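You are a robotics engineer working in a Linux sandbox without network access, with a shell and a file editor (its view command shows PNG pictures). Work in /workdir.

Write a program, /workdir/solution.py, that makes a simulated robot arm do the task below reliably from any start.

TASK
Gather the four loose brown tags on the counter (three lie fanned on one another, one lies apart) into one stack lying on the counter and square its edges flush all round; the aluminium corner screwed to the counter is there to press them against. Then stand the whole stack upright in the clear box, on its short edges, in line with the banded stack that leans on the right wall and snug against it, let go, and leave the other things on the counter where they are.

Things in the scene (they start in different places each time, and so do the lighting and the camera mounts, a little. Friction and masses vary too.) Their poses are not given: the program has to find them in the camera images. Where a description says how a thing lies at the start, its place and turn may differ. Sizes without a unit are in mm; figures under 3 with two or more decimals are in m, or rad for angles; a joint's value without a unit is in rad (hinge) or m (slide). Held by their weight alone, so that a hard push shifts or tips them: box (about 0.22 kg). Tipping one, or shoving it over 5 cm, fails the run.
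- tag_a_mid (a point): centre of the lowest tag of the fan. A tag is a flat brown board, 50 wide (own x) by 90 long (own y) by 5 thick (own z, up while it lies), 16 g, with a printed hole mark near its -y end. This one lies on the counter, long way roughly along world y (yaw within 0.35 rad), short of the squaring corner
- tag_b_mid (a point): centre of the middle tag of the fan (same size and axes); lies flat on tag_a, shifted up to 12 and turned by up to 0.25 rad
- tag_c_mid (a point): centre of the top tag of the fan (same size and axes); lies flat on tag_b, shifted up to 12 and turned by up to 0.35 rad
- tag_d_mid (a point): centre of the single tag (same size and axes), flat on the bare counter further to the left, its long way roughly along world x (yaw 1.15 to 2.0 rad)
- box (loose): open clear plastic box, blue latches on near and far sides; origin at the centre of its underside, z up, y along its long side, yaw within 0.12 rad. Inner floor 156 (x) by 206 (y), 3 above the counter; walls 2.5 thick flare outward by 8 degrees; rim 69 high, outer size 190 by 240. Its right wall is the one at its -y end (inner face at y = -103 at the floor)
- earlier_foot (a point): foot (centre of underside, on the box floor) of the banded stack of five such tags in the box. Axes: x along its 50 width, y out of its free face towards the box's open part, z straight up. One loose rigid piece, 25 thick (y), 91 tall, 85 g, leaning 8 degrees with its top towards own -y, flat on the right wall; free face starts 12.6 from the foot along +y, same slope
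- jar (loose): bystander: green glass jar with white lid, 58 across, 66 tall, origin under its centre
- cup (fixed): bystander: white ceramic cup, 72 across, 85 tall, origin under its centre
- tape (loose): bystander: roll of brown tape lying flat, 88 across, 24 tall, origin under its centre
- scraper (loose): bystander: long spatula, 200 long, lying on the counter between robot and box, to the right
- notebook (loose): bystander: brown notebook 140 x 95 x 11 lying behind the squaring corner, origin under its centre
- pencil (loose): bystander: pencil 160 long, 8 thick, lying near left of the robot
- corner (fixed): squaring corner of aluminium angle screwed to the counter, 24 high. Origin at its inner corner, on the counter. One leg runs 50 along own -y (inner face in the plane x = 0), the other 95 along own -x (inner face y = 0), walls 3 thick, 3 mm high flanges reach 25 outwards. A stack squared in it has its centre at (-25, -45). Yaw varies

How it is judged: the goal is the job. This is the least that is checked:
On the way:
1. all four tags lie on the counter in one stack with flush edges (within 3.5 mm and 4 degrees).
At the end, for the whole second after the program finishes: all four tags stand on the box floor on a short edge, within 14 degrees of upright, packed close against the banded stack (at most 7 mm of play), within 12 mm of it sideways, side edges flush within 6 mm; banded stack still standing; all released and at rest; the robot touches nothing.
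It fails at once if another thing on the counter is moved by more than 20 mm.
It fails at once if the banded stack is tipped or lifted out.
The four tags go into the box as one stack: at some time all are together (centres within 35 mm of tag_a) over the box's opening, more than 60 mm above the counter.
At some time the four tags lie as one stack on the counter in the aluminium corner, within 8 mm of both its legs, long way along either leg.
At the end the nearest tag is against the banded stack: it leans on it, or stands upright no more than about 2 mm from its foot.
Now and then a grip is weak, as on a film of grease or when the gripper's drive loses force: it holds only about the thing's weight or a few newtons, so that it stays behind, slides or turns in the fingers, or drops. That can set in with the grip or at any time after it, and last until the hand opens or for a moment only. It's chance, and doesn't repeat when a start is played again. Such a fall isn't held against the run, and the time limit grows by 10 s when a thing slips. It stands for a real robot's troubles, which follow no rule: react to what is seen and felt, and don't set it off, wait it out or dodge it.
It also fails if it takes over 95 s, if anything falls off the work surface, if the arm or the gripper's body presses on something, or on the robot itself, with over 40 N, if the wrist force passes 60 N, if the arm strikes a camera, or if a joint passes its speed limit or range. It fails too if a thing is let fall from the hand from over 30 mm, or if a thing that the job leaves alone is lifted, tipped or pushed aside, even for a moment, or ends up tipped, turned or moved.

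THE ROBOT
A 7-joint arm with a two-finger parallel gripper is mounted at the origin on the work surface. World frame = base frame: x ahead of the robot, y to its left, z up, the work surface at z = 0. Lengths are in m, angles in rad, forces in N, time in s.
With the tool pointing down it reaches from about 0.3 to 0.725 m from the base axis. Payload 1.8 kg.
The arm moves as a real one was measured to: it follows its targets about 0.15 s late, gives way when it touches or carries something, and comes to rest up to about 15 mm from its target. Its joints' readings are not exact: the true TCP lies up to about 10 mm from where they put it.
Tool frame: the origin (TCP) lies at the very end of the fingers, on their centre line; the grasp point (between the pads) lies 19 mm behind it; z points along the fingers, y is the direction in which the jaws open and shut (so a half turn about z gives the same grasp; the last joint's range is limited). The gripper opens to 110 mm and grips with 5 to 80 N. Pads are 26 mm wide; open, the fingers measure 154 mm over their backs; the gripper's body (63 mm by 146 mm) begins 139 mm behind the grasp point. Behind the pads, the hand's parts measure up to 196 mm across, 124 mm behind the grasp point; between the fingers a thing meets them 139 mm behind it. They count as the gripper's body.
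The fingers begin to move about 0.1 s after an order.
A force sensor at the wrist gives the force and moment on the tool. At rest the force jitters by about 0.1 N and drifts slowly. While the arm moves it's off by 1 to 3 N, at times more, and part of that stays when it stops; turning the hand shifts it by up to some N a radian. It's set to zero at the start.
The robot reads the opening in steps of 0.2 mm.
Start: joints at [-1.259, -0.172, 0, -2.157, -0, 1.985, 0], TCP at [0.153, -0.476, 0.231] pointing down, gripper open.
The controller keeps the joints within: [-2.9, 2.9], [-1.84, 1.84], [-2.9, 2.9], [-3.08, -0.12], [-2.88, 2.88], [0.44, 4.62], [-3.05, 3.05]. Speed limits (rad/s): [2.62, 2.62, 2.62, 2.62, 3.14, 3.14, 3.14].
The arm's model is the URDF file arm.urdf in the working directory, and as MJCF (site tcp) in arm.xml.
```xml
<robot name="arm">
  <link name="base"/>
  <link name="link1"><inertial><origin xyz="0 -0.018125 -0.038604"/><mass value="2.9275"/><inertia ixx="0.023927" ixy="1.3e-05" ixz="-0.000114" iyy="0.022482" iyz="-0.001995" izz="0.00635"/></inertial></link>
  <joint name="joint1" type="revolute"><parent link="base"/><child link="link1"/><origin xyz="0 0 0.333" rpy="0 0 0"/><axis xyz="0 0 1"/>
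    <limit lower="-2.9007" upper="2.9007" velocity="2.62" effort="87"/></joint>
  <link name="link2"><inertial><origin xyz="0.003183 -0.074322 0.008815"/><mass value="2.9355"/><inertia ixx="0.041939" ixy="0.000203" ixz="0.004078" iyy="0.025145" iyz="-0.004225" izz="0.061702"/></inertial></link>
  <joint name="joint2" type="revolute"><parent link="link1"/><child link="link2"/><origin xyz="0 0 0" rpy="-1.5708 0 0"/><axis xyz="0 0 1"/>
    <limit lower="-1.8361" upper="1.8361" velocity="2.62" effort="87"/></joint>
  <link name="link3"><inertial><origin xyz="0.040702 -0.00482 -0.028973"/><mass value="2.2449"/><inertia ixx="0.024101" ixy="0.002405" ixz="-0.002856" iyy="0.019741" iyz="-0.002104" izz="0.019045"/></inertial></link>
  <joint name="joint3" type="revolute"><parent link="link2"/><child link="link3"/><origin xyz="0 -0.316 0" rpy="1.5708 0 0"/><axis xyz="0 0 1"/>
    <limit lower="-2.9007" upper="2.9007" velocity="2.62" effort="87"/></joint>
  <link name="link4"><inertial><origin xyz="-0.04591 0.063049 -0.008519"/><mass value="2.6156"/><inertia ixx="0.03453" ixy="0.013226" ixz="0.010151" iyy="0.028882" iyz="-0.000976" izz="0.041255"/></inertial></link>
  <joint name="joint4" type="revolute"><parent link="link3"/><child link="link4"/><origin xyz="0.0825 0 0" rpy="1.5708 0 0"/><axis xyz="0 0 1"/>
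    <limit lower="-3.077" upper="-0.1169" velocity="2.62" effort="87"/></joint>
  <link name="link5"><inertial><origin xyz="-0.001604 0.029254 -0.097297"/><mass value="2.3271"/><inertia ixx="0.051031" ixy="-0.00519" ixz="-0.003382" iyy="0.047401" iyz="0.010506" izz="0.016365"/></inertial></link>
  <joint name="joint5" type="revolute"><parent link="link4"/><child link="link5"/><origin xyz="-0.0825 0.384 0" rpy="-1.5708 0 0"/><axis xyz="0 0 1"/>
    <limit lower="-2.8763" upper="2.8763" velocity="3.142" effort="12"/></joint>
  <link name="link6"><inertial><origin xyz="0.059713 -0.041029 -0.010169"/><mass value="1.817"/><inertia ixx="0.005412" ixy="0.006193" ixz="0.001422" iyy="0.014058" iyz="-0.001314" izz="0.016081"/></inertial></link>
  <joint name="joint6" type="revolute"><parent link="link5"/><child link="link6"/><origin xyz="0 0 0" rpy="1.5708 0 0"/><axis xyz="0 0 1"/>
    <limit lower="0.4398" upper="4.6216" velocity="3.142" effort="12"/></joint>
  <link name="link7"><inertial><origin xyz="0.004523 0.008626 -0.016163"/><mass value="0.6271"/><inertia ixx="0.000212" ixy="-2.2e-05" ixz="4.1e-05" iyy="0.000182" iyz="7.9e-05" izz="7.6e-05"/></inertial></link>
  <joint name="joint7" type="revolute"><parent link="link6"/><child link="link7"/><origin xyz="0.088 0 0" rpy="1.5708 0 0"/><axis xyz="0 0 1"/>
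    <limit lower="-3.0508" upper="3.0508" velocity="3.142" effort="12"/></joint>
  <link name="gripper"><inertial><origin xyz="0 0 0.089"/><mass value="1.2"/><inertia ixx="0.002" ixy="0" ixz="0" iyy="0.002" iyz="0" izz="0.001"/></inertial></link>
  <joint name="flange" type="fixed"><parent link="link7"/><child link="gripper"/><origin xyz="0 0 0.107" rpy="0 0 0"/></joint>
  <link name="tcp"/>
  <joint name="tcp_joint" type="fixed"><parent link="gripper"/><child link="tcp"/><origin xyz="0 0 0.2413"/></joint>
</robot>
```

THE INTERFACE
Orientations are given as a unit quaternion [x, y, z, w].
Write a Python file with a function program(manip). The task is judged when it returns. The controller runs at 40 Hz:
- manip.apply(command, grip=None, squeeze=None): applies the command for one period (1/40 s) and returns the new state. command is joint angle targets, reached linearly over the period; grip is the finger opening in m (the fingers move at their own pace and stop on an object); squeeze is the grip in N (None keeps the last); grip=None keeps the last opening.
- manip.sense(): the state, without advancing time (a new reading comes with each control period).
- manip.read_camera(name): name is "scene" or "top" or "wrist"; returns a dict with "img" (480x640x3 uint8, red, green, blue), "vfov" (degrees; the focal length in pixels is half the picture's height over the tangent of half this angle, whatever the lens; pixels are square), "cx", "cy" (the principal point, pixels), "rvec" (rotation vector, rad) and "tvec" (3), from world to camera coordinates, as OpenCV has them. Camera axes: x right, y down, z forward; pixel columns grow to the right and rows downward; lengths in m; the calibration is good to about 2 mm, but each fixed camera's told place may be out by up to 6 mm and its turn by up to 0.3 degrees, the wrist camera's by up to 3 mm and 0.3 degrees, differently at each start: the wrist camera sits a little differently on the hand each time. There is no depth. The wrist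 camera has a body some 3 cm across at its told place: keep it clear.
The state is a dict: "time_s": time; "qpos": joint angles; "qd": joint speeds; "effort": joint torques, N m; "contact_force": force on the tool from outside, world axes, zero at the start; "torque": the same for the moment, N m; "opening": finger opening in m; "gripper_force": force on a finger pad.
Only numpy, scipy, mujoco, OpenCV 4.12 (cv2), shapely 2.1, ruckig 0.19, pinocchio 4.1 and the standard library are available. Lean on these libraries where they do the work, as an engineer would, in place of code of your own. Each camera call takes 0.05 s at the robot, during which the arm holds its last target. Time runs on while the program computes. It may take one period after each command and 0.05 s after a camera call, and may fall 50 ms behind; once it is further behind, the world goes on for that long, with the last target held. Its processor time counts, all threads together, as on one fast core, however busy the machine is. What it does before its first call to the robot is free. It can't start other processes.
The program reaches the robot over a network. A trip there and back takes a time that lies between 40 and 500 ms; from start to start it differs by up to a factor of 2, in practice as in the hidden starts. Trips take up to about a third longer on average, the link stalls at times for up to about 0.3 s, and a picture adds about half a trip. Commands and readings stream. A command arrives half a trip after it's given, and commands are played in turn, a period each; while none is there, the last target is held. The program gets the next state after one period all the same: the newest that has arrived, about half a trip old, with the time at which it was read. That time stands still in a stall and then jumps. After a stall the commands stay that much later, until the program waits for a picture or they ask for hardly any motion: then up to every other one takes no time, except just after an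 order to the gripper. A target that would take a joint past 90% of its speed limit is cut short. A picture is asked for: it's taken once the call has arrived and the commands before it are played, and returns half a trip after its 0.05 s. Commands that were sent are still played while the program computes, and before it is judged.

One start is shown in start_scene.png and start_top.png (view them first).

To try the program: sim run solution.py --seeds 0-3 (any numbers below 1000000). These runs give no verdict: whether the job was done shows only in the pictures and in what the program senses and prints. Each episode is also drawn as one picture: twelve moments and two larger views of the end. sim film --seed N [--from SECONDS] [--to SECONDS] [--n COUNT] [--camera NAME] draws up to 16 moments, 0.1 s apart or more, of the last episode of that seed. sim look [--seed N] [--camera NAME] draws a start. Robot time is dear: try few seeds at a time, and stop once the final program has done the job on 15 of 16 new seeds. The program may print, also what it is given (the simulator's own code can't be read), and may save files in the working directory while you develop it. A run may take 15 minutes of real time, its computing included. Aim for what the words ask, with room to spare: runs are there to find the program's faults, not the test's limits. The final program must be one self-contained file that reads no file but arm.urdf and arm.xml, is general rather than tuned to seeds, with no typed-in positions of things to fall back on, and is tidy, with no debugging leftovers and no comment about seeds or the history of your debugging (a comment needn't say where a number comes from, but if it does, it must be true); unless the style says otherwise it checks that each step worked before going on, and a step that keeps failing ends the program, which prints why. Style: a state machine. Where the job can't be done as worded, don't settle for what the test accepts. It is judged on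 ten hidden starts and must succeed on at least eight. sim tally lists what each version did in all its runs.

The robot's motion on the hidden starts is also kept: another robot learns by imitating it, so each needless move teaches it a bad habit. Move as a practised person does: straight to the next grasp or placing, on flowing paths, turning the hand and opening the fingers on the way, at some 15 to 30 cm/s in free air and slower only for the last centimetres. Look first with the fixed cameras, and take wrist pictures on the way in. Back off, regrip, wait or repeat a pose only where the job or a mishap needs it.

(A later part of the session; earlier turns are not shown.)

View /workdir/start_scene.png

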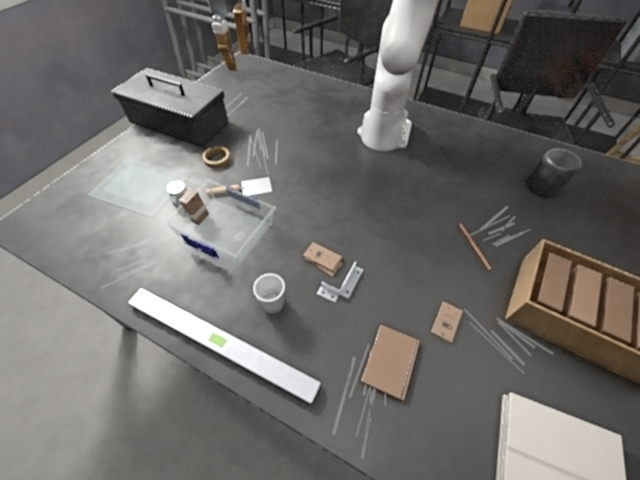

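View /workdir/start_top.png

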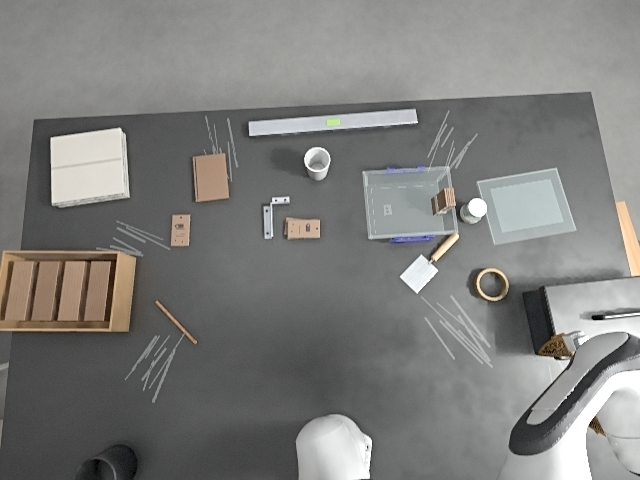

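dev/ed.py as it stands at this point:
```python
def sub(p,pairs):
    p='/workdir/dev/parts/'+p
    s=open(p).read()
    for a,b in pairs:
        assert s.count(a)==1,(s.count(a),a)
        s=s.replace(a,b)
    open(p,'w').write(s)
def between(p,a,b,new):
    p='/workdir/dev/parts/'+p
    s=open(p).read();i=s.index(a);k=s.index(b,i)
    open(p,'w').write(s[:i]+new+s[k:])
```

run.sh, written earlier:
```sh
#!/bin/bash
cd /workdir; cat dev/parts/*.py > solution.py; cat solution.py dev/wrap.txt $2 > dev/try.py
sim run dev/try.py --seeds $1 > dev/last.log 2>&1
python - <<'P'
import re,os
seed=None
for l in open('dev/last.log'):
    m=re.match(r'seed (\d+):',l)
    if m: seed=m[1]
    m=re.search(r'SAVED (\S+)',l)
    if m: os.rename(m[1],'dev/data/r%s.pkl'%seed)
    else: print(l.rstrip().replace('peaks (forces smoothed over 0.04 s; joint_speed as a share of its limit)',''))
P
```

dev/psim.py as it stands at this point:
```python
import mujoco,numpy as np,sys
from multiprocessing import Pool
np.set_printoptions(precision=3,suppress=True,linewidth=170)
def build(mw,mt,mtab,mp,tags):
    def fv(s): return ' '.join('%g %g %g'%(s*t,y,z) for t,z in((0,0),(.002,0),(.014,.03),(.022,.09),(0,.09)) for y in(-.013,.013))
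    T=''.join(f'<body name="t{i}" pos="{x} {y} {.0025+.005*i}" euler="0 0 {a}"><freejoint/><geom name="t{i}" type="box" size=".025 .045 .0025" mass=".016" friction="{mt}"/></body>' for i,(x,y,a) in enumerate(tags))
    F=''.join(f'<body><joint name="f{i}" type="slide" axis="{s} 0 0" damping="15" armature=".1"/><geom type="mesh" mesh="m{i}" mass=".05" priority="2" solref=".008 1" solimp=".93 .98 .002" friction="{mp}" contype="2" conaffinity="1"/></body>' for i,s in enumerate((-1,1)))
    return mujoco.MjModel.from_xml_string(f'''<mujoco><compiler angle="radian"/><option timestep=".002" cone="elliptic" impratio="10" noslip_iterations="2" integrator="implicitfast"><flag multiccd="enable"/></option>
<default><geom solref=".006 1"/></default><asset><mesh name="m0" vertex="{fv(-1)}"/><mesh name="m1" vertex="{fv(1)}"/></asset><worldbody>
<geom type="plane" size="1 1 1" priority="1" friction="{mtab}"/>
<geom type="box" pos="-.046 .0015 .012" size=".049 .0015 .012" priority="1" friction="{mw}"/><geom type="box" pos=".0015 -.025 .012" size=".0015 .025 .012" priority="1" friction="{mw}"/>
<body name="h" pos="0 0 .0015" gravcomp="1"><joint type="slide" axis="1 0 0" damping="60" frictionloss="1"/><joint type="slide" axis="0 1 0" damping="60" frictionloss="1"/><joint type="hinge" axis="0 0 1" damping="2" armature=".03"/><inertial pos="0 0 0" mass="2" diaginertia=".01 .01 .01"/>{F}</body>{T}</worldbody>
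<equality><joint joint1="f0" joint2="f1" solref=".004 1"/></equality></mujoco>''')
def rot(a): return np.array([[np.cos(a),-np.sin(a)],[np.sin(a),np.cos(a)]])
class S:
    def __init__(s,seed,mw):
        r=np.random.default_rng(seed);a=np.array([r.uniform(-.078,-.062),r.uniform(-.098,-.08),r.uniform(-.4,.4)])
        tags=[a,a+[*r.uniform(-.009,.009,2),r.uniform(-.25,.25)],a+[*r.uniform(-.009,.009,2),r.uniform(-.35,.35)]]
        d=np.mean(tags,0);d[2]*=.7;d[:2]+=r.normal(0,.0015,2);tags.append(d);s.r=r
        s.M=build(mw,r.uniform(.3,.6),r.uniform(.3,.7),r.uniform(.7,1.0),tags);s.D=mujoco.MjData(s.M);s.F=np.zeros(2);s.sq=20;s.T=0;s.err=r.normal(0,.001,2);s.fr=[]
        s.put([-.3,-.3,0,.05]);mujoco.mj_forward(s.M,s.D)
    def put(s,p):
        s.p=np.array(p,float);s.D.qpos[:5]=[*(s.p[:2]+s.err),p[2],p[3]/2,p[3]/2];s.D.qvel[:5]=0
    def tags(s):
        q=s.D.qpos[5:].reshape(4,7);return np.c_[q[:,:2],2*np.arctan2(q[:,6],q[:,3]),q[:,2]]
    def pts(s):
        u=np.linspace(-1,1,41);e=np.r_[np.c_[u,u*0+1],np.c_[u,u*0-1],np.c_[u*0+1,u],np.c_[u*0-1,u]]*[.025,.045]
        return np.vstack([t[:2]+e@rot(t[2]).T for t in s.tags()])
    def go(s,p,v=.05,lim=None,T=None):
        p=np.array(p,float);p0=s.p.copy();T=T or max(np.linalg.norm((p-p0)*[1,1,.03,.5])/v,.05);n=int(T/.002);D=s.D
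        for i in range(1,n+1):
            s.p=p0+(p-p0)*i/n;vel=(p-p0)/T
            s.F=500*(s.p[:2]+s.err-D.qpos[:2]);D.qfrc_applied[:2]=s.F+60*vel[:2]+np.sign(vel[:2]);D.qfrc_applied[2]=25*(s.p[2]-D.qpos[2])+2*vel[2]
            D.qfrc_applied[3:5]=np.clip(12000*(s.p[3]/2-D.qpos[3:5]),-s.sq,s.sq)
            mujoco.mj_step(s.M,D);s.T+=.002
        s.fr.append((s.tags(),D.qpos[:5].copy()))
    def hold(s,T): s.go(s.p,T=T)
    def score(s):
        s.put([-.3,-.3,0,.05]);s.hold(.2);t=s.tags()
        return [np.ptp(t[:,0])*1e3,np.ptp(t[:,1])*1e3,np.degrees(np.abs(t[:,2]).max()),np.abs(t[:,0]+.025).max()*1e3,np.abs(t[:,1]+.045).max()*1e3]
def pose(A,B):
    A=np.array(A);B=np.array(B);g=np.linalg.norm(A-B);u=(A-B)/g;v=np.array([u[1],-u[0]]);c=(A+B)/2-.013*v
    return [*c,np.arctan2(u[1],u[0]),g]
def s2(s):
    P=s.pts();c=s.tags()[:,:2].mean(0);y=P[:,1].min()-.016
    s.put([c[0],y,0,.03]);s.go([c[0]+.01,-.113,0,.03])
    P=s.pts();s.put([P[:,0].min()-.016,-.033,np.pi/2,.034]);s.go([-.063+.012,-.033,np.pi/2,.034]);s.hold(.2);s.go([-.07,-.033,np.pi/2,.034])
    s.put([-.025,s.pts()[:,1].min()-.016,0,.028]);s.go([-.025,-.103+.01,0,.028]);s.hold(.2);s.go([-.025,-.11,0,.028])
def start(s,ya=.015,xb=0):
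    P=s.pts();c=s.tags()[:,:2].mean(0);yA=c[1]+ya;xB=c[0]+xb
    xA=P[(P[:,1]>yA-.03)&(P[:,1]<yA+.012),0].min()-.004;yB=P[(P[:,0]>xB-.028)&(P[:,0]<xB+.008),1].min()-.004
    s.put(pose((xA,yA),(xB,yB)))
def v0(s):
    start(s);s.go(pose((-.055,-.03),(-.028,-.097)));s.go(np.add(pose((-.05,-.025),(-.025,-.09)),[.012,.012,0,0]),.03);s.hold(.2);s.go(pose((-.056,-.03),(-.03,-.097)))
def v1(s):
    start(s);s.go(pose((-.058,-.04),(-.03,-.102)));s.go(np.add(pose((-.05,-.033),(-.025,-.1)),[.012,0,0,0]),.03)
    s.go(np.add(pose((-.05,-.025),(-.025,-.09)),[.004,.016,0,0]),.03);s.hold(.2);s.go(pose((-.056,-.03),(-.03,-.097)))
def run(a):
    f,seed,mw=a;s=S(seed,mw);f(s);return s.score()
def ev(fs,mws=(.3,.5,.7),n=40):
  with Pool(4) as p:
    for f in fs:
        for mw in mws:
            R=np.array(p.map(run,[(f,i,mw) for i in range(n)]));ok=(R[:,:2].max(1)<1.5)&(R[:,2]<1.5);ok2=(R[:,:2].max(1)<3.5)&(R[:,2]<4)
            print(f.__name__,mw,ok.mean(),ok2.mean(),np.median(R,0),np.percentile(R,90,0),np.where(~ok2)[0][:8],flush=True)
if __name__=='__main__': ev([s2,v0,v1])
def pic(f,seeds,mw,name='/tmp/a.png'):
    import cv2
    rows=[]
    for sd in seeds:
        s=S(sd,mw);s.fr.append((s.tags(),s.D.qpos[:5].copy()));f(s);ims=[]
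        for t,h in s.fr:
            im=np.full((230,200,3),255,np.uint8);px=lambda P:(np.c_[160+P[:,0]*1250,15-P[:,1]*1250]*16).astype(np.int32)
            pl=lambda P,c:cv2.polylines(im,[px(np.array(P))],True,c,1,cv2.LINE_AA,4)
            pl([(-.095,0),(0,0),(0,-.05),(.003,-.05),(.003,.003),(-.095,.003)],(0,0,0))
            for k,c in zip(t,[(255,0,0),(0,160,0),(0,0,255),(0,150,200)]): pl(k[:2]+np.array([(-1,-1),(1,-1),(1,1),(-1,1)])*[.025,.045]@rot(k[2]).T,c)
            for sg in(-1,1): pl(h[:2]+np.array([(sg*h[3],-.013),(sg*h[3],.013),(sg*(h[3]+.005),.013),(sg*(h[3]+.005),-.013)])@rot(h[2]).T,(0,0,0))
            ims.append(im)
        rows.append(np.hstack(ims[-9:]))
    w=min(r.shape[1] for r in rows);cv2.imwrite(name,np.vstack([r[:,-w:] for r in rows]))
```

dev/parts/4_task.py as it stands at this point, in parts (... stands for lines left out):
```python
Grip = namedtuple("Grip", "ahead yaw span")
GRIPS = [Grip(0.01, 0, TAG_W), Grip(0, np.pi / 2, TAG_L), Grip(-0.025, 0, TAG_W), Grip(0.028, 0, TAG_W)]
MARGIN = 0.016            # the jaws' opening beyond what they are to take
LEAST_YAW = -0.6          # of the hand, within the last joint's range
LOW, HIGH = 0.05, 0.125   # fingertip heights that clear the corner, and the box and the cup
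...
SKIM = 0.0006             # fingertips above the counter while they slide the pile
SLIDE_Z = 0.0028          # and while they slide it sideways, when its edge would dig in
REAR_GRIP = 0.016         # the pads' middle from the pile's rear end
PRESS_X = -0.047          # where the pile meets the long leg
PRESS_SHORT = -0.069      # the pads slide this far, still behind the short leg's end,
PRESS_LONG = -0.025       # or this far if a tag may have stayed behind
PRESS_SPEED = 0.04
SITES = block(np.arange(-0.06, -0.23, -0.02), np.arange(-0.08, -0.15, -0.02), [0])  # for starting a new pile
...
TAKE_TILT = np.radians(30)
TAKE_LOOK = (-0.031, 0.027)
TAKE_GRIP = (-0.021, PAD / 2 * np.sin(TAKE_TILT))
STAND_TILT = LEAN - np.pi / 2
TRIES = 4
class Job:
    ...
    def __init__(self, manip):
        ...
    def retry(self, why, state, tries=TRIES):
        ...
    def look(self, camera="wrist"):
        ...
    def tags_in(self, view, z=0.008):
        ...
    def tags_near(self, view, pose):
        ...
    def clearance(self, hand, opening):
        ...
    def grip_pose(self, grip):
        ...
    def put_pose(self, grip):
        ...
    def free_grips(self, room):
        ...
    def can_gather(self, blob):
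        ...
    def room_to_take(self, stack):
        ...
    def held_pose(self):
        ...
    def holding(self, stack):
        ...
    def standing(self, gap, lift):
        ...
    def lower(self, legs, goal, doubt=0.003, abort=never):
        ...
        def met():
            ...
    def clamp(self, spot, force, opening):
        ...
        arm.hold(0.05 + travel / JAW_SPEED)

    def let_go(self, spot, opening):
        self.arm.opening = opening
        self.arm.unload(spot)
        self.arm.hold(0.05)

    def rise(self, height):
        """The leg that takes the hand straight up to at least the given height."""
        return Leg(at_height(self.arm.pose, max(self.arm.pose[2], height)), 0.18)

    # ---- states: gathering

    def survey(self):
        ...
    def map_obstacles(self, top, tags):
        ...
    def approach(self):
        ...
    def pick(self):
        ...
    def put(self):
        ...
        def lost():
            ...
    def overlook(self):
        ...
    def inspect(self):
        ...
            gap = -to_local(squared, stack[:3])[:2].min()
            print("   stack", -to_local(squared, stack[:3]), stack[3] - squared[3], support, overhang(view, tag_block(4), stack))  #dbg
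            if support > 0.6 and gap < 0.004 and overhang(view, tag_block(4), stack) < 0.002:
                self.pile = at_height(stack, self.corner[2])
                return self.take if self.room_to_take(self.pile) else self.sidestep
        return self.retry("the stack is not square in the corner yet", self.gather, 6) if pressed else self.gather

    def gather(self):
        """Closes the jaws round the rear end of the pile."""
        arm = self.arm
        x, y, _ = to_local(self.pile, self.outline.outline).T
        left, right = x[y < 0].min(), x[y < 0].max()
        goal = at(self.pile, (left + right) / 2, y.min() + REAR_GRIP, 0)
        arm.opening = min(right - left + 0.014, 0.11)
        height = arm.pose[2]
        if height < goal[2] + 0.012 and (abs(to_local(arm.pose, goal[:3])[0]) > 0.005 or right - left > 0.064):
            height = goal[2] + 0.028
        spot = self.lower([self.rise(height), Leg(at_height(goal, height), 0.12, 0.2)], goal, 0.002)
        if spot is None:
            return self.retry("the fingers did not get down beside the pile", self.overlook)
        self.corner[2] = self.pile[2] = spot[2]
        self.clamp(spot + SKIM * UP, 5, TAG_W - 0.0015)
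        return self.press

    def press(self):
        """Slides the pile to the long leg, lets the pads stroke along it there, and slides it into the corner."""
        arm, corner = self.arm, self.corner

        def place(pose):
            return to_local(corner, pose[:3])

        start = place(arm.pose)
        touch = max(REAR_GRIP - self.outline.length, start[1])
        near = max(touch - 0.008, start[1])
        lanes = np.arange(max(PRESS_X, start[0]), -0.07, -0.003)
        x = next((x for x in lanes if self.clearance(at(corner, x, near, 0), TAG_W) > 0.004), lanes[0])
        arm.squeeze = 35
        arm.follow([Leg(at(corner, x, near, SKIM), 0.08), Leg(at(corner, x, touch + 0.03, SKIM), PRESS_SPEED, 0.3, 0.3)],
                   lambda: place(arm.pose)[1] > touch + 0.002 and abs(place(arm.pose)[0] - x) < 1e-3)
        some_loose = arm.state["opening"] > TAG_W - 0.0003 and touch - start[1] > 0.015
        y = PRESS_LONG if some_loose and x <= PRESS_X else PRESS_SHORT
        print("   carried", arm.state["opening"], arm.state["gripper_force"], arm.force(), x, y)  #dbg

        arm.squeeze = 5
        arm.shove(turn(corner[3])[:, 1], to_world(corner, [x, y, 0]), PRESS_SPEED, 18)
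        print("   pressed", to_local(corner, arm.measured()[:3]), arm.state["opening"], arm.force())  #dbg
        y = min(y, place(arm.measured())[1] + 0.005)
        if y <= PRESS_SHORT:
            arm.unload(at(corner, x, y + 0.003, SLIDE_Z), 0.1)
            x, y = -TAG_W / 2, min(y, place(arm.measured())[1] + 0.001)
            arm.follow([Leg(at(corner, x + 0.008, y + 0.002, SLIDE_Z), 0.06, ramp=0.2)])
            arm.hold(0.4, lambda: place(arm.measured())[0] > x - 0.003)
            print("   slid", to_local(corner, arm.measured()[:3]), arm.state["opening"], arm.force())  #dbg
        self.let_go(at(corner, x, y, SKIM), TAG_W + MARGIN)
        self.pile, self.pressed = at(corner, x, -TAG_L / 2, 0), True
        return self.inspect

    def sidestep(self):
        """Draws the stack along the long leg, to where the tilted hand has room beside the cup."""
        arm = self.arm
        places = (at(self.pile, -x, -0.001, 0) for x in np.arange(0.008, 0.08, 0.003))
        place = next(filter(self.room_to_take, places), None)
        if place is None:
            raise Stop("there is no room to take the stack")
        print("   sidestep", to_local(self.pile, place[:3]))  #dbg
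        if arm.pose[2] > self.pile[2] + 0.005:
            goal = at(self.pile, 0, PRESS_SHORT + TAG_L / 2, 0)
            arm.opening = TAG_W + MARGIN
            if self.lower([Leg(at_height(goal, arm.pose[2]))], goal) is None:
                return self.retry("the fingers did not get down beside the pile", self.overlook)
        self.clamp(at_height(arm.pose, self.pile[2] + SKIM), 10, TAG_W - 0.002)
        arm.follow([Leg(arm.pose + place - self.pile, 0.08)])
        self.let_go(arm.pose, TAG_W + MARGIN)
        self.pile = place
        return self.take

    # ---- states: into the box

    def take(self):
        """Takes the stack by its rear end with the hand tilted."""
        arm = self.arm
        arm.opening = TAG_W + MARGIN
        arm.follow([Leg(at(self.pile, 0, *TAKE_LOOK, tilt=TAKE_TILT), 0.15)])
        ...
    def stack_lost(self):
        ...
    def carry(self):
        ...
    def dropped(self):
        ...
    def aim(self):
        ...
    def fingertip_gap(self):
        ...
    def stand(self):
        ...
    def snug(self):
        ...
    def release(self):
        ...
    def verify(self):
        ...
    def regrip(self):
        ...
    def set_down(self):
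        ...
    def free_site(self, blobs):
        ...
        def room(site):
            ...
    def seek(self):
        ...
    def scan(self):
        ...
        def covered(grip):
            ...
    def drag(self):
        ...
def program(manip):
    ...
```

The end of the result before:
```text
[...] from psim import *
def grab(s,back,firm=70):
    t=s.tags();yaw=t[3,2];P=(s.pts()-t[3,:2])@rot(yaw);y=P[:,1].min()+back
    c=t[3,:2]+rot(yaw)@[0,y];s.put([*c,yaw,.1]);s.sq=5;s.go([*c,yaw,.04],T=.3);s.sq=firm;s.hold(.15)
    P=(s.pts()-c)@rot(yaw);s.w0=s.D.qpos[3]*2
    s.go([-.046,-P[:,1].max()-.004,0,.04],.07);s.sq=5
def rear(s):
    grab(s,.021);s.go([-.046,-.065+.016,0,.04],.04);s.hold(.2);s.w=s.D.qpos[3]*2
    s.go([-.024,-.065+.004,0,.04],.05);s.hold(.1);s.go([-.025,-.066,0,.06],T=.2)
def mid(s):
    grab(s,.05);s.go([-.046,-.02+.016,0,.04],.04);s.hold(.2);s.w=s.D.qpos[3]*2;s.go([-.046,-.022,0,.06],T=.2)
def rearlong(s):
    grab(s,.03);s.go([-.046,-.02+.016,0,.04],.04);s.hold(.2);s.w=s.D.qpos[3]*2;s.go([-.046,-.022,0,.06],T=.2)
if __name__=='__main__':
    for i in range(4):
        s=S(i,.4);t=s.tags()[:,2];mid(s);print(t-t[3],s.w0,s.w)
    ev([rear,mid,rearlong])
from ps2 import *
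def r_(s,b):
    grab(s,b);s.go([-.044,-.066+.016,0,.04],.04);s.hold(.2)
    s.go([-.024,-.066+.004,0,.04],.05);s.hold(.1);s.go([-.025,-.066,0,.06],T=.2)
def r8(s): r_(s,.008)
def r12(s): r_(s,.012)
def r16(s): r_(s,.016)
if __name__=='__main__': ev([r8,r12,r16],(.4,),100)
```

```bash
cd /workdir/dev; sed -i 's/priority="2" solref=".008 1" solimp=".93 .98 .002"/priority="2" solref="{PS} 1" solimp=".93 .98 .002"/; s/^def build/PS=.008\ndef build/' psim.py; cat > ps4.py <<'P'
import psim,sys
from psim import *
def grab(s,back):
    t=s.tags();yaw=t[:,2].mean();P=(s.pts()-t[3,:2])@rot(yaw);y=P[:,1].min()+back
    m=np.abs(P[:,1]-y)<.03;x=(P[m,0].min()+P[m,0].max())/2
    c=t[3,:2]+rot(yaw)@[x,y];s.put([*c,yaw,.1]);s.sq=5;s.go([*c,yaw,.046],T=.3);s.sq=35;s.hold(.1)
    P=(s.pts()-c)@rot(yaw);s.go([-.047,-P[:,1].max()-.004,0,.046],.07);s.sq=5
def stroke(s,y):
    for i in range(60):
        if s.D.qpos[1]>y-.002 or s.F[1]>18: break
        s.go(s.p+[0,.002,0,0],.04)
    s.yy=s.D.qpos[1]
def v0(s):
    grab(s,.016);stroke(s,-.069);s.go([-.047,s.yy+.005,0,.046],T=.1);s.go([-.017,s.yy+.005,0,.046],.06);s.hold(.1);s.go([-.025,s.yy,0,.066],T=.15)
def v1(s):
    grab(s,.016);stroke(s,-.069);s.sq=18;s.go([-.047,s.yy-.001,0,.046],T=.1);s.go([-.021,s.yy-.001,0,.046],.06);s.hold(.1);s.go([-.025,s.yy,0,.066],T=.15)
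def v2(s):
    t=s.tags();yaw=t[:,2].mean();P=(s.pts()-t[3,:2])@rot(yaw);y=P[:,1].max()-.022
    c=t[3,:2]+rot(yaw)@[0,y];s.put([*c,yaw,.1]);s.sq=15;s.go([*c,yaw,.046],T=.3);s.hold(.1);s.go([*c,yaw,.1],T=.2);v1(s)
def tuck(s):
    s.go([-.047,s.yy,0,.066],T=.15);s.go([-.047,-.069,0,.066],.1);s.sq=18;s.go([-.047,-.069,0,.046],T=.15);s.go([-.021,-.069,0,.046],.06);s.hold(.1);s.go([-.025,-.069,0,.066],T=.15)
def v3(s):
    grab(s,.055);stroke(s,-.022);tuck(s)
def v3b(s):
    grab(s,.04);stroke(s,-.025);tuck(s)
def v3c(s):
    grab(s,.05);stroke(s,-.035);tuck(s)
def v5(s):
    grab(s,.016);stroke(s,-.025);tuck(s)
def run2(a):
    f,seed,mw=a;s=S(seed,mw);f(s);s.put([-.3,-.3,0,.05]);s.hold(.2);t=s.tags()
    C=np.array([k[:2]+np.array([(-1,-1),(1,-1),(1,1),(-1,1)])*[.025,.045]@rot(k[2]).T for k in t])
    return [np.ptp(C,axis=0).max()*1e3,np.degrees(np.ptp(t[:,2])),np.abs(t[:,0]+.025).max()*1e3,np.abs(t[:,1]+.045).max()*1e3]
if __name__=='__main__':
    for ps in (.008,.015,.02,.03):
        psim.PS=ps;s=S(0,.4);s.D.qpos[5:].reshape(4,7)[:]=[[-.1,-.1,.0025+.005*i,1,0,0,0] for i in range(4)];s.put([-.1,-.1,0,.06]);o=[]
        for sq in (5,30): s.sq=sq;s.go([-.1,-.1,0,.03],T=.3);s.hold(.3);o.append(s.D.qpos[3]*2e3)
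        print(ps,o)
    psim.PS=float(sys.argv[1])
    with Pool(4) as p:
        for f in (v0,v1,v2,v3,v3b,v3c,v5):
            for mw in (.3,.6,.9):
                R=np.array(p.map(run2,[(f,i,mw) for i in range(40)]))
                print(f.__name__,mw,(R[:,0]<2).mean(),(R[:,0]<3.5).mean(),np.median(R,0),np.percentile(R,90,0),flush=True)
P
nproc; timeout 1500 python ps4.py .02
```

```text
4
0.008 [np.float64(49.737008233044854), np.float64(48.67538951473394)]
0.015 [np.float64(48.82146801100414), np.float64(47.06842498787323)]
0.02 [np.float64(48.65253774169457), np.float64(46.841299821005904)]
0.03 [np.float64(47.71674731170084), np.float64(37.22187479714234)]
v0 0.3 0.975 0.975 [0.059 0.024 0.038 0.097] [0.124 0.062 0.085 0.14 ]
v0 0.6 0.975 0.975 [0.163 0.087 0.083 0.166] [0.83  0.395 0.127 0.68 ]
v0 0.9 0.15 0.375 [4.487 4.239 1.09  2.102] [7.469 6.518 2.051 4.583]
v1 0.3 0.95 0.975 [0.153 0.035 0.052 3.286] [0.308 0.083 0.085 4.386]
v1 0.6 0.9 0.975 [0.285 0.107 0.072 3.746] [2.004 0.919 0.211 5.247]
v1 0.9 0.425 0.6 [2.538 1.734 0.57  5.022] [6.55  5.371 1.656 8.677]
v2 0.3 1.0 1.0 [0.161 0.028 0.055 3.137] [0.353 0.07  0.096 4.236]
v2 0.6 1.0 1.0 [0.177 0.061 0.056 3.247] [0.305 0.105 0.135 4.584]
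v2 0.9 1.0 1.0 [0.379 0.132 0.071 3.571] [0.82  0.415 0.165 4.582]
v3 0.3 0.925 0.975 [0.105 0.015 0.062 0.127] [0.204 0.041 0.082 0.267]
v3 0.6 0.925 0.975 [0.108 0.042 0.058 0.171] [1.8   0.095 0.089 1.861]
v3 0.9 0.875 0.95 [0.167 0.079 0.08  0.229] [2.531 0.973 0.374 2.391]
v3b 0.3 1.0 1.0 [0.081 0.016 0.066 0.126] [0.117 0.043 0.082 0.178]
v3b 0.6 0.975 1.0 [0.102 0.031 0.052 0.168] [0.228 0.073 0.082 0.317]
v3b 0.9 0.975 0.975 [0.187 0.09  0.084 0.215] [1.216 0.957 0.302 1.178]
v3c 0.3 0.85 0.875 [0.114 0.016 0.074 0.151] [4.022 0.07  0.1   6.363]
v3c 0.6 0.85 0.85 [0.133 0.047 0.062 0.208] [5.491 0.112 0.102 4.619]
v3c 0.9 0.85 0.875 [0.182 0.088 0.075 0.254] [4.892 0.454 0.156 4.673]
v5 0.3 1.0 1.0 [0.095 0.02  0.066 0.123] [0.13  0.035 0.088 0.208]
v5 0.6 1.0 1.0 [0.089 0.039 0.053 0.157] [0.181 0.07  0.073 0.266]
v5 0.9 0.975 1.0 [0.154 0.098 0.071 0.18 ] [0.669 0.386 0.168 0.808]
```

```bash
cd /workdir/dev; cat > ps5.py <<'P'
import psim,sys
from ps4 import *
class S2(S):
    def __init__(s,seed,mw):
        r=np.random.default_rng(seed);a=np.array([r.uniform(-.078,-.062),r.uniform(-.098,-.08),r.uniform(-.35,.35)])
        b=a+[*r.uniform(-.012,.012,2),r.uniform(-.25,.25)];c=a+[*r.uniform(-.012,.012,2),r.uniform(-.35,.35)]
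        tags=[a,b,c];d=np.mean(tags,0);d[:2]+=r.normal(0,.002,2);tags.append(d);s.r=r
        s.M=build(mw,r.uniform(.4,1),r.uniform(.4,1),r.uniform(.7,1.1),tags);s.D=mujoco.MjData(s.M);s.F=np.zeros(2);s.sq=20;s.T=0;s.err=r.normal(0,.001,2);s.fr=[]
        s.put([-.3,-.3,0,.05]);mujoco.mj_forward(s.M,s.D)
def mk(back,end,v):
    def f(s):
        grab(s,back)
        for i in range(80):
            if s.D.qpos[1]>end-.002 or s.F[1]>20: break
            s.go(s.p+[0,.002,0,0],v)
        y=s.D.qpos[1];s.go([-.047,y+.003,0,.058],T=.15);s.go([-.047,-.069,0,.058],.1);s.sq=18;s.go([-.047,-.069,0,.046],T=.15);s.go([-.021,-.068,0,.046],.06);s.hold(.1);s.go([-.025,-.069,0,.066],T=.15)
    return f
def run3(a):
    p,seed,mw=a;s=S2(seed,mw);(mk(*p) if isinstance(p,tuple) else p)(s);s.put([-.3,-.3,0,.05]);s.hold(.2);t=s.tags()
    C=np.array([k[:2]+np.array([(-1,-1),(1,-1),(1,1),(-1,1)])*[.025,.045]@rot(k[2]).T for k in t])
    return [np.ptp(C,axis=0).max()*1e3,np.degrees(np.ptp(t[:,2])),np.abs(t[:,0]+.025).max()*1e3,np.abs(t[:,1]+.045).max()*1e3]
if __name__=='__main__':
    psim.PS=.011
    with Pool(4) as p:
        for f in (v0,v2,(.04,-.025,.06),(.04,-.02,.06),(.03,-.022,.06),(.05,-.02,.06),(.016,-.022,.06)):
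            for mw in (.6,1.0):
                R=np.array(p.map(run3,[(f,i,mw) for i in range(60)]))
                print(getattr(f,'__name__',f),mw,(R[:,0]<2).mean().round(2),(R[:,0]<3.5).mean().round(2),np.median(R,0),np.percentile(R,90,0),flush=True)
P
timeout 2500 python ps5.py
```

```text
v0 0.6 0.72 0.78 [0.14  0.089 0.083 0.193] [9.347 2.561 0.755 9.243]
v0 1.0 0.05 0.13 [6.213 4.498 1.679 2.926] [10.028  7.538  8.934 10.646]
v2 0.6 1.0 1.0 [0.149 0.083 0.051 3.183] [0.283 0.138 0.101 4.566]
v2 1.0 1.0 1.0 [0.274 0.127 0.067 3.257] [0.724 0.658 0.176 4.765]
(0.04, -0.025, 0.06) 0.6 0.97 0.97 [0.155 0.112 0.418 0.1  ] [0.329 0.166 2.599 0.223]
(0.04, -0.025, 0.06) 1.0 0.7 0.87 [1.104 0.634 3.    0.507] [7.173 1.413 9.972 7.326]
(0.04, -0.02, 0.06) 0.6 0.97 0.97 [0.135 0.088 0.074 0.101] [0.292 0.153 2.272 0.209]
(0.04, -0.02, 0.06) 1.0 0.68 0.87 [1.104 0.673 3.462 0.636] [5.484 1.499 9.903 5.64 ]
(0.03, -0.022, 0.06) 0.6 0.98 0.98 [0.146 0.095 0.083 0.098] [0.28  0.16  2.846 0.205]
(0.03, -0.022, 0.06) 1.0 0.62 0.83 [1.373 0.624 3.101 0.711] [8.996 1.599 9.577 9.076]
(0.05, -0.02, 0.06) 0.6 0.93 0.95 [0.148 0.109 0.08  0.101] [0.369 0.14  2.937 0.324]
(0.05, -0.02, 0.06) 1.0 0.72 0.88 [1.05  0.665 3.917 0.56 ] [5.686 1.427 9.521 5.769]
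(0.016, -0.022, 0.06) 0.6 0.97 0.97 [0.16  0.098 0.593 0.104] [0.338 0.173 4.328 0.291]
(0.016, -0.022, 0.06) 1.0 0.72 0.88 [1.046 0.658 3.466 0.56 ] [6.573 1.678 9.859 6.684]
```

```bash
cd /workdir/dev; cat > ps6.py <<'P'
from ps5 import *
def mk2(front,back,pre,v):
    def f(s):
        t=s.tags();yaw=t[:,2].mean()+s.r.normal(0,.04);P=(s.pts()-t[3,:2])@rot(yaw);x=(P[:,0].min()+P[:,0].max())/2;w=np.ptp(P[:,0])+.014
        c=t[3,:2]+rot(yaw)@[x,P[:,1].max()-front];b=t[3,:2]+rot(yaw)@[x,P[:,1].min()+back];L=np.ptp(P[:,1])
        s.put([*c,yaw,w]);s.sq=20;s.go([*c,yaw,.047],T=.1);s.hold(.1);s.go([*c,yaw,w],T=.1);s.go([*b,yaw,w],.12);s.go([*b,yaw,.047],T=.1);s.hold(.1)
        s.go([-.047,min(back-L-.006,-.075),0,.047],.08);s.sq=5
        for i in range(80):
            if s.D.qpos[1]>-.069-.002 or s.F[1]>20: break
            s.go(s.p+[0,.002,0,0],v)
        y=s.D.qpos[1];s.go([-.047,y+pre,0,.047],T=.1);s.sq=18;s.go([-.021,y+pre,0,.047],.06);s.hold(.1);s.go([-.025,y,0,.066],T=.15)
    return f
import ps5;ps5.mk=mk2
if __name__=='__main__':
    psim.PS=.011
    with Pool(4) as p:
        for f in ((.022,.016,.004,.05),(.03,.016,.004,.05),(.038,.016,.004,.05),(.025,.012,.004,.05),(.025,.02,.004,.05),(.025,.016,.007,.05)):
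            for mw in (.6,1.0):
                R=np.array(p.map(ps5.run3,[(f,i,mw) for i in range(80)]))
                print(f,mw,(R[:,0]<2).mean().round(2),(R[:,0]<3.5).mean().round(2),np.median(R,0),np.percentile(R,90,0),np.where(R[:,0]>3.5)[0],flush=True)
P
timeout 2500 python ps6.py
```

```text
(0.022, 0.016, 0.004, 0.05) 0.6 1.0 1.0 [0.118 0.077 0.062 0.119] [0.227 0.132 0.196 0.247] []
(0.022, 0.016, 0.004, 0.05) 1.0 0.94 0.99 [0.804 0.609 0.297 0.391] [1.741 1.459 2.397 0.878] [25]
(0.03, 0.016, 0.004, 0.05) 0.6 1.0 1.0 [0.121 0.085 0.07  0.117] [0.211 0.125 0.203 0.232] []
(0.03, 0.016, 0.004, 0.05) 1.0 0.9 1.0 [0.912 0.751 0.414 0.476] [1.885 1.422 2.837 0.972] []
(0.038, 0.016, 0.004, 0.05) 0.6 0.98 0.99 [0.115 0.083 0.061 0.112] [0.203 0.155 0.098 0.257] [35]
(0.038, 0.016, 0.004, 0.05) 1.0 0.82 0.98 [1.007 0.803 0.58  0.555] [2.141 1.816 2.929 1.053] [12 35]
(0.025, 0.012, 0.004, 0.05) 0.6 0.99 0.99 [0.118 0.077 0.059 0.131] [0.219 0.14  0.172 0.235] [35]
(0.025, 0.012, 0.004, 0.05) 1.0 0.9 0.98 [0.919 0.697 0.418 0.481] [1.925 1.592 3.369 0.848] [12 35]
(0.025, 0.02, 0.004, 0.05) 0.6 0.96 0.99 [0.151 0.098 0.073 0.138] [0.865 0.178 0.2   0.887] [25]
(0.025, 0.02, 0.004, 0.05) 1.0 0.91 0.98 [0.939 0.678 0.432 0.507] [1.838 1.468 2.694 1.052] [24 25]
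(0.025, 0.016, 0.007, 0.05) 0.6 1.0 1.0 [0.134 0.108 0.083 0.085] [0.23  0.172 1.039 0.174] []
(0.025, 0.016, 0.007, 0.05) 1.0 0.57 0.98 [1.859 1.423 4.228 0.784] [2.971 2.168 6.695 1.293] [12 68]
```

```bash
cd /workdir/dev; sed -e 's/-\.047/-.033/g' -e 's/for f in (.*):$/for f in ((.023,.016,.004,.05),(.028,.016,.003,.05)):/' ps6.py > ps7.py; timeout 2500 python ps7.py
python - <<'P'
from ed import *
T='4_task.py'
between(T,'SLIDE_Z =','SITES =','''FRONT_GRIP = 0.026        # the pads' middle from the pile's front end
REAR_GRIP = 0.016         # and from its rear end
PRESS_X = -0.033          # where the pile meets the long leg
PRESS_Y = -0.069          # the pads slide this far, still behind the short leg's end
PRESS_SPEED = 0.05
FLUSH = TAG_W - 0.0015    # the opening that grips flush tags; any tighter, a fingertip rides over the lowest
''')
between(T,'    def gather','    # ---- states: into the box','''    def gather(self):
        """Pats the pile's sides together at its front end, and closes the jaws round its rear end."""
        arm = self.arm
        y = to_local(self.pile, self.outline.outline)[:, 1]
        front, rear = at(self.pile, 0, y.max() - FRONT_GRIP, 0), at(self.pile, 0, y.min() + REAR_GRIP, 0)
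        wide = min(self.outline.width + 0.013, 0.11)
        room = self.clearance(front, wide) > 0.002
        print("   room", self.clearance(front, wide))  #dbg
        spot = self.get_beside(front if room else rear, wide)
        if spot is None:
            return self.retry("the fingers did not get down beside the pile", self.overlook)
        self.clamp(spot, 20, FLUSH)
        if not room:
            self.slide(at(self.corner, -0.07, -0.105, SKIM))
            self.pile = at(self.corner, -0.07, -0.075, 0)
            return self.retry("the pile lay too close to something to be patted", self.inspect)
        self.let_go(spot, wide)
        arm.follow([Leg(at_height(rear, spot[2]), 0.15, ramp=0.25)])
        self.clamp(arm.pose, 20, FLUSH)
        return self.press

    def press(self):
        """Slides the pile to the long leg, lets the pads stroke along it there, and slides it to the short leg."""
        arm, corner = self.arm, self.corner

        def place(pose):
            return to_local(corner, pose[:3])

        touch = max(REAR_GRIP - self.outline.length, place(arm.pose)[1])
        near = max(touch - 0.008, place(arm.pose)[1])
        lanes = np.arange(PRESS_X, -0.07, -0.003)
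        x = next((x for x in lanes if self.clearance(at(corner, x, near, 0), TAG_W) > 0.004), lanes[-1])
        arm.follow([Leg(at(corner, x, near, SKIM), 0.1), Leg(at(corner, x, touch + 0.04, SKIM), PRESS_SPEED, 0.3, 0.3)],
                   lambda: place(arm.pose)[1] > touch + 0.002 and abs(place(arm.pose)[0] - x) < 1e-3)
        print("   carried", arm.state["opening"], arm.state["gripper_force"], arm.force(), x, place(arm.pose))  #dbg
        arm.squeeze = 5
        arm.shove(turn(corner[3])[:, 1], to_world(corner, [x, PRESS_Y, 0]), PRESS_SPEED, 18)
        print("   pressed", to_local(corner, arm.measured()[:3]), arm.state["opening"], arm.force())  #dbg
        y = min(PRESS_Y, place(arm.measured())[1] + 0.005)
        arm.unload(at(corner, x, y + 0.002, SKIM), 0.1)
        x, y = -TAG_W / 2, min(y, place(arm.measured())[1] + 0.001)
        arm.squeeze = 20
        arm.follow([Leg(at(corner, x + 0.006, y + 0.002, SKIM + 0.001), 0.06, ramp=0.2)])
        arm.hold(0.4, lambda: place(arm.measured())[0] > x - 0.003)
        print("   slid", to_local(corner, arm.measured()[:3]), arm.state["opening"], arm.force())  #dbg
        self.let_go(at(corner, x, y, SKIM), TAG_W + MARGIN)
        self.pile, self.pressed = at(corner, x, -TAG_L / 2, 0), True
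        return self.inspect

    def sidestep(self):
        """Draws the stack along the long leg, to where the tilted hand has room beside the cup."""
        places = (at(self.pile, -x, -0.001, 0) for x in np.arange(0.008, 0.08, 0.003))
        place = next(filter(self.room_to_take, places), None)
        if place is None:
            raise Stop("there is no room to take the stack")
        print("   sidestep", to_local(self.pile, place[:3]))  #dbg
        spot = self.get_beside(at(self.pile, 0, PRESS_Y + TAG_L / 2, 0), TAG_W + MARGIN)
        if spot is None:
            return self.retry("the fingers did not get down beside the pile", self.overlook)
        self.clamp(spot, 20, FLUSH)
        self.slide(spot + place - self.pile)
        self.pile = place
        return self.take

''')
sub(T,[('''    def rise(self, height):''','''    def get_beside(self, goal, opening):
        """Brings the fingertips to skim the counter at `goal`; returns their pose, or None if they don't get down."""
        arm = self.arm
        arm.opening = opening
        level = Leg(at_height(goal, arm.pose[2]), 0.12)
        if arm.pose[2] > goal[2] + 0.005:
            spot = self.lower([level], goal, 0.002)
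            if spot is None:
                return None
            self.corner[2] = self.pile[2] = spot[2]
        elif np.linalg.norm((goal - arm.pose)[:2]) > 0.005:
            arm.follow([level])
        return at_height(arm.pose, self.pile[2] + SKIM)

    def slide(self, goal):
        """Slides the gripped pile over the counter and lets go."""
        self.arm.follow([Leg(goal, 0.1)])
        self.let_go(goal, TAG_W + 0.03)

    def rise(self, height):''')])
P
cd ..; dev/run.sh 14,15,6 | cut -c1-200
```

```text
(0.023, 0.016, 0.004, 0.05) 0.6 0.99 1.0 [0.123 0.063 0.049 0.242] [0.262 0.12  0.144 1.425] []
(0.023, 0.016, 0.004, 0.05) 1.0 0.98 1.0 [0.417 0.24  0.123 0.507] [1.323 1.023 1.356 1.836] []
(0.028, 0.016, 0.003, 0.05) 0.6 0.99 1.0 [0.127 0.071 0.043 1.2  ] [0.238 0.129 0.086 2.662] []
(0.028, 0.016, 0.003, 0.05) 1.0 0.96 1.0 [0.304 0.156 0.072 1.46 ] [1.074 0.783 0.439 2.885] []
seed 14: ran (24.7 s, 0.12 s of it while the program computed)
  : {'wrist_N': 10.71, 'joint_speed': 0.41}
  printed:
      0.0 survey
      0.0 approach
      4.2    tag [ 0.0108 -0.0055  0.001   0.0184 -0.    ] 1.0 Grip(ahead=0.01, yaw=0, span=0.05)
      4.2 pick
      5.4    hit -0.00010949514485206224
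      5.7 put
      8.3    hit 0.00013141693614598243
      8.6 inspect
      8.6    corner [-0.0049 -0.0028  0.      0.0002  0.    ] 0.9310344827586207
      8.6    pile [-0.0794 -0.0836 -0.    ] 0.010094764575449888 0.06529232346343677 0.1080952118042219
      8.6 gather
      8.6    room 0.026693484419924262
      9.5    hit 0.00035777853055121906
     11.0 press
     12.0    carried 0.048737 11.822877712547779 [ 0.3709  0.0787 -0.5165] -0.033 [-0.033  -0.09    0.0006]
     12.9    pressed [-0.0333 -0.0719  0.001 ] 0.049552 [ 0.4275 -7.8866  0.088 ]
     13.5    slid [-0.025  -0.0696  0.0018] 0.048737 [-1.4593 -1.3848  0.1289]
     13.8 inspect
     13.8    corner [-0.0001 -0.0017 -0.0003  0.0067 -0.    ] 0.9523809523809523
     13.8    pile [-0.0233 -0.0409 -0.    ] 0.008726986184844993 0.061614448285494006 0.10183101164131422
     13.8    stack [ 0.0002 -0.0004  0.0001] -0.019515542731325927 0.8627450980392157 0.001385449646812701
     13.8 take
     15.0    take [-0.0034 -0.0036 -0.0018] -0.0060433625291379245 0.7403846153846154
     16.2    hit -0.002731899397676303
     16.5 carry
     19.6 aim
     19.6    held [-0.0004  0.0026 -0.0017] [ 0.0158 -0.0201] 0.9824561403508771 [0.963  0.9962 1.0594 1.0038] 0.047922 30.015257623833804
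     19.6    banded [-0.0013 -0.0026  0.0002  0.0003  0.    ] 0.90625
     19.6 stand
     21.2    hit -0.0012907315283184895
     21.3 snug
     21.6 release
     22.9 verify
     22.9    end [ 0.003  -0.0004  0.0001] [0.0031 0.0002 0.0002] 0.9224806201550387 [-0.0014  0.     -0.0005  0.0029 -0.    ]
seed 15: ran (28.81 s, 0.11 s of it while the program computed)
  : {'wrist_N': 10.75, 'joint_speed': 0.44}
  printed:
      0.0 survey
      0.0 approach
      4.5    tag [ 0.0086 -0.0041  0.0005  0.01   -0.    ] 1.0 Grip(ahead=0.01, yaw=0, span=0.05)
      4.5 pick
      5.6    hit 0.0009248009781289133
      6.0 put
      8.7    hit 0.0001649084442255401
      9.0 inspect
      9.0    corner [-0.0039 -0.0017 -0.0003  0.0099  0.    ] 0.8387096774193549
      9.0 the tags do not lie in one pile; going on with 'seek'
      9.0 seek
     11.1    seen wrist [-0.0575 -0.0897] -0.13 0.067 0.101 True
     11.1    seen scene [-0.0569 -0.0891] 0.09 0.064 0.101 True
     11.1 overlook
     13.3 inspect
     13.3    corner [ 0.0001 -0.0006 -0.0002 -0.0017  0.    ] 0.9166666666666666
     13.3    pile [-0.0602 -0.0865  0.    ] -0.247025905354335 0.06779971111240629 0.10332827007828088
     13.3 gather
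     13.3    room 0.015127567659334065
     14.5    hit 0.0008391711750871389
     16.1 press
     16.9    carried 0.048737 12.652828871650854 [ 0.4028 -0.7541 -0.014 ] -0.033 [-0.033  -0.0844  0.0006]
     17.6    pressed [-0.0351 -0.0731  0.0004] 0.049552 [-0.5585 -7.8783  1.2496]
     18.2    slid [-0.0264 -0.0713  0.0013] 0.048737 [-0.6671 -2.7419 -0.7313]
     18.5 inspect
     18.5    corner [-0.0001 -0.0008 -0.0002  0.0021 -0.    ] 0.9404761904761905
     18.5    pile [-0.0257 -0.0398  0.    ] 0.013547564287135369 0.05520614547079683 0.10365268576749306
     18.5    stack [ 0.0001 -0.0009 -0.0001] -0.014017286091419709 0.8269230769230769 0.0013764807738974563
     18.5 take
     19.7    take [-0.0035 -0.003  -0.0035] -0.0009987013956767044 0.8173076923076923
     20.9    hit -0.0013497041888609227
     21.1 carry
     24.2 aim
     24.2    held [-0.0002  0.0019 -0.0008] [ 0.0082 -0.0112] 1.0 [0.9867 0.9894 1.0635 1.0106] 0.047922 30.01071019329629
     24.2    banded [ 0.0006 -0.0023 -0.0027 -0.0008  0.    ] 0.9247311827956989
     24.2 stand
     25.6    hit -0.0003120272527090684
     25.7 snug
     26.0 release
     27.2 verify
     27.2    end [ 0.0034  0.0003 -0.0001] [ 0.0034 -0.0005 -0.0002] 0.875968992248062 [-0.0012  0.0011  0.0004  0.0011 -0.    ]
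seed 6: ran (25.96 s, 0.05 s of it while the program computed)
  : {'wrist_N': 8.88, 'joint_speed': 0.43}
  printed:
      0.0 survey
      0.0 approach
      4.7    tag [ 0.012  -0.0005  0.0024  0.0127 -0.    ] 1.0 Grip(ahead=0.01, yaw=0, span=0.05)
      4.7 pick
      6.1    hit -0.0004915354346989253
      6.4 put
      9.1    hit -0.00018859974702719468
      9.3 inspect
      9.3    corner [-0.0087 -0.0015  0.0001  0.0107  0.    ] 0.9545454545454546
      9.3    pile [-0.0587 -0.0985  0.    ] 0.16968370992968146 0.06641219430471845 0.10684406871697634
      9.3 gather
      9.3    room 0.01286778093241432
     10.1    hit -0.00013695153260432497
     11.7 press
     12.5    carried 0.048737 11.072327066212893 [0.151  0.2527 1.0261] -0.033 [-0.033  -0.0884  0.0006]
     13.8    pressed [-0.0344 -0.0739  0.0006] 0.049552 [-0.9209 -9.2712  1.0741]
     14.5    slid [-0.0276 -0.0691  0.001 ] 0.048737 [-1.0372  0.431  -0.6764]
     14.6 inspect
     14.6    corner [ 0.0024 -0.0007 -0.0003  0.0033 -0.    ] 0.9540229885057471
     14.6    pile [-0.0262 -0.0408 -0.    ] -0.0011561734981877791 0.05436616609735245 0.10240956782602324
     14.6    stack [ 0.0002  0.0003 -0.0008] -0.01079650241950289 0.8846153846153846 0.0009142649123800288
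     14.6 sidestep
     14.6    sidestep [-0.008 -0.001 -0.   ]
     15.9 take
     16.9    take [-0.0014 -0.0039 -0.0021] -0.002481674040184373 0.8365384615384616
     18.2    hit -0.002524226558927277
     18.5 carry
     21.6 aim
     21.6    held [-0.0008 -0.0004  0.0013] [ 0.0223 -0.0285] 0.8347826086956521 [0.9467 0.9825 1.0465 1.0175] 0.048085 29.899046004986758
     21.6    banded [-0.0042 -0.0011 -0.0008  0.0082  0.    ] 0.8829787234042553
     21.6 stand
     23.0    hit 0.002440941738358862
     23.1 snug
     23.4 release
     24.5 verify
     24.5    end [ 0.0006  0.003  -0.0002] [ 0.0007  0.0015 -0.0004] 0.9689922480620154 [-0.0015 -0.003  -0.0022  0.0008  0.    ]
seed 6 drawn, picture: /workdir/pics/film_53_6.png
seed 14 drawn, picture: /workdir/pics/film_53_14.png
seed 15 drawn, picture: /workdir/pics/film_53_15.png
3 run
```

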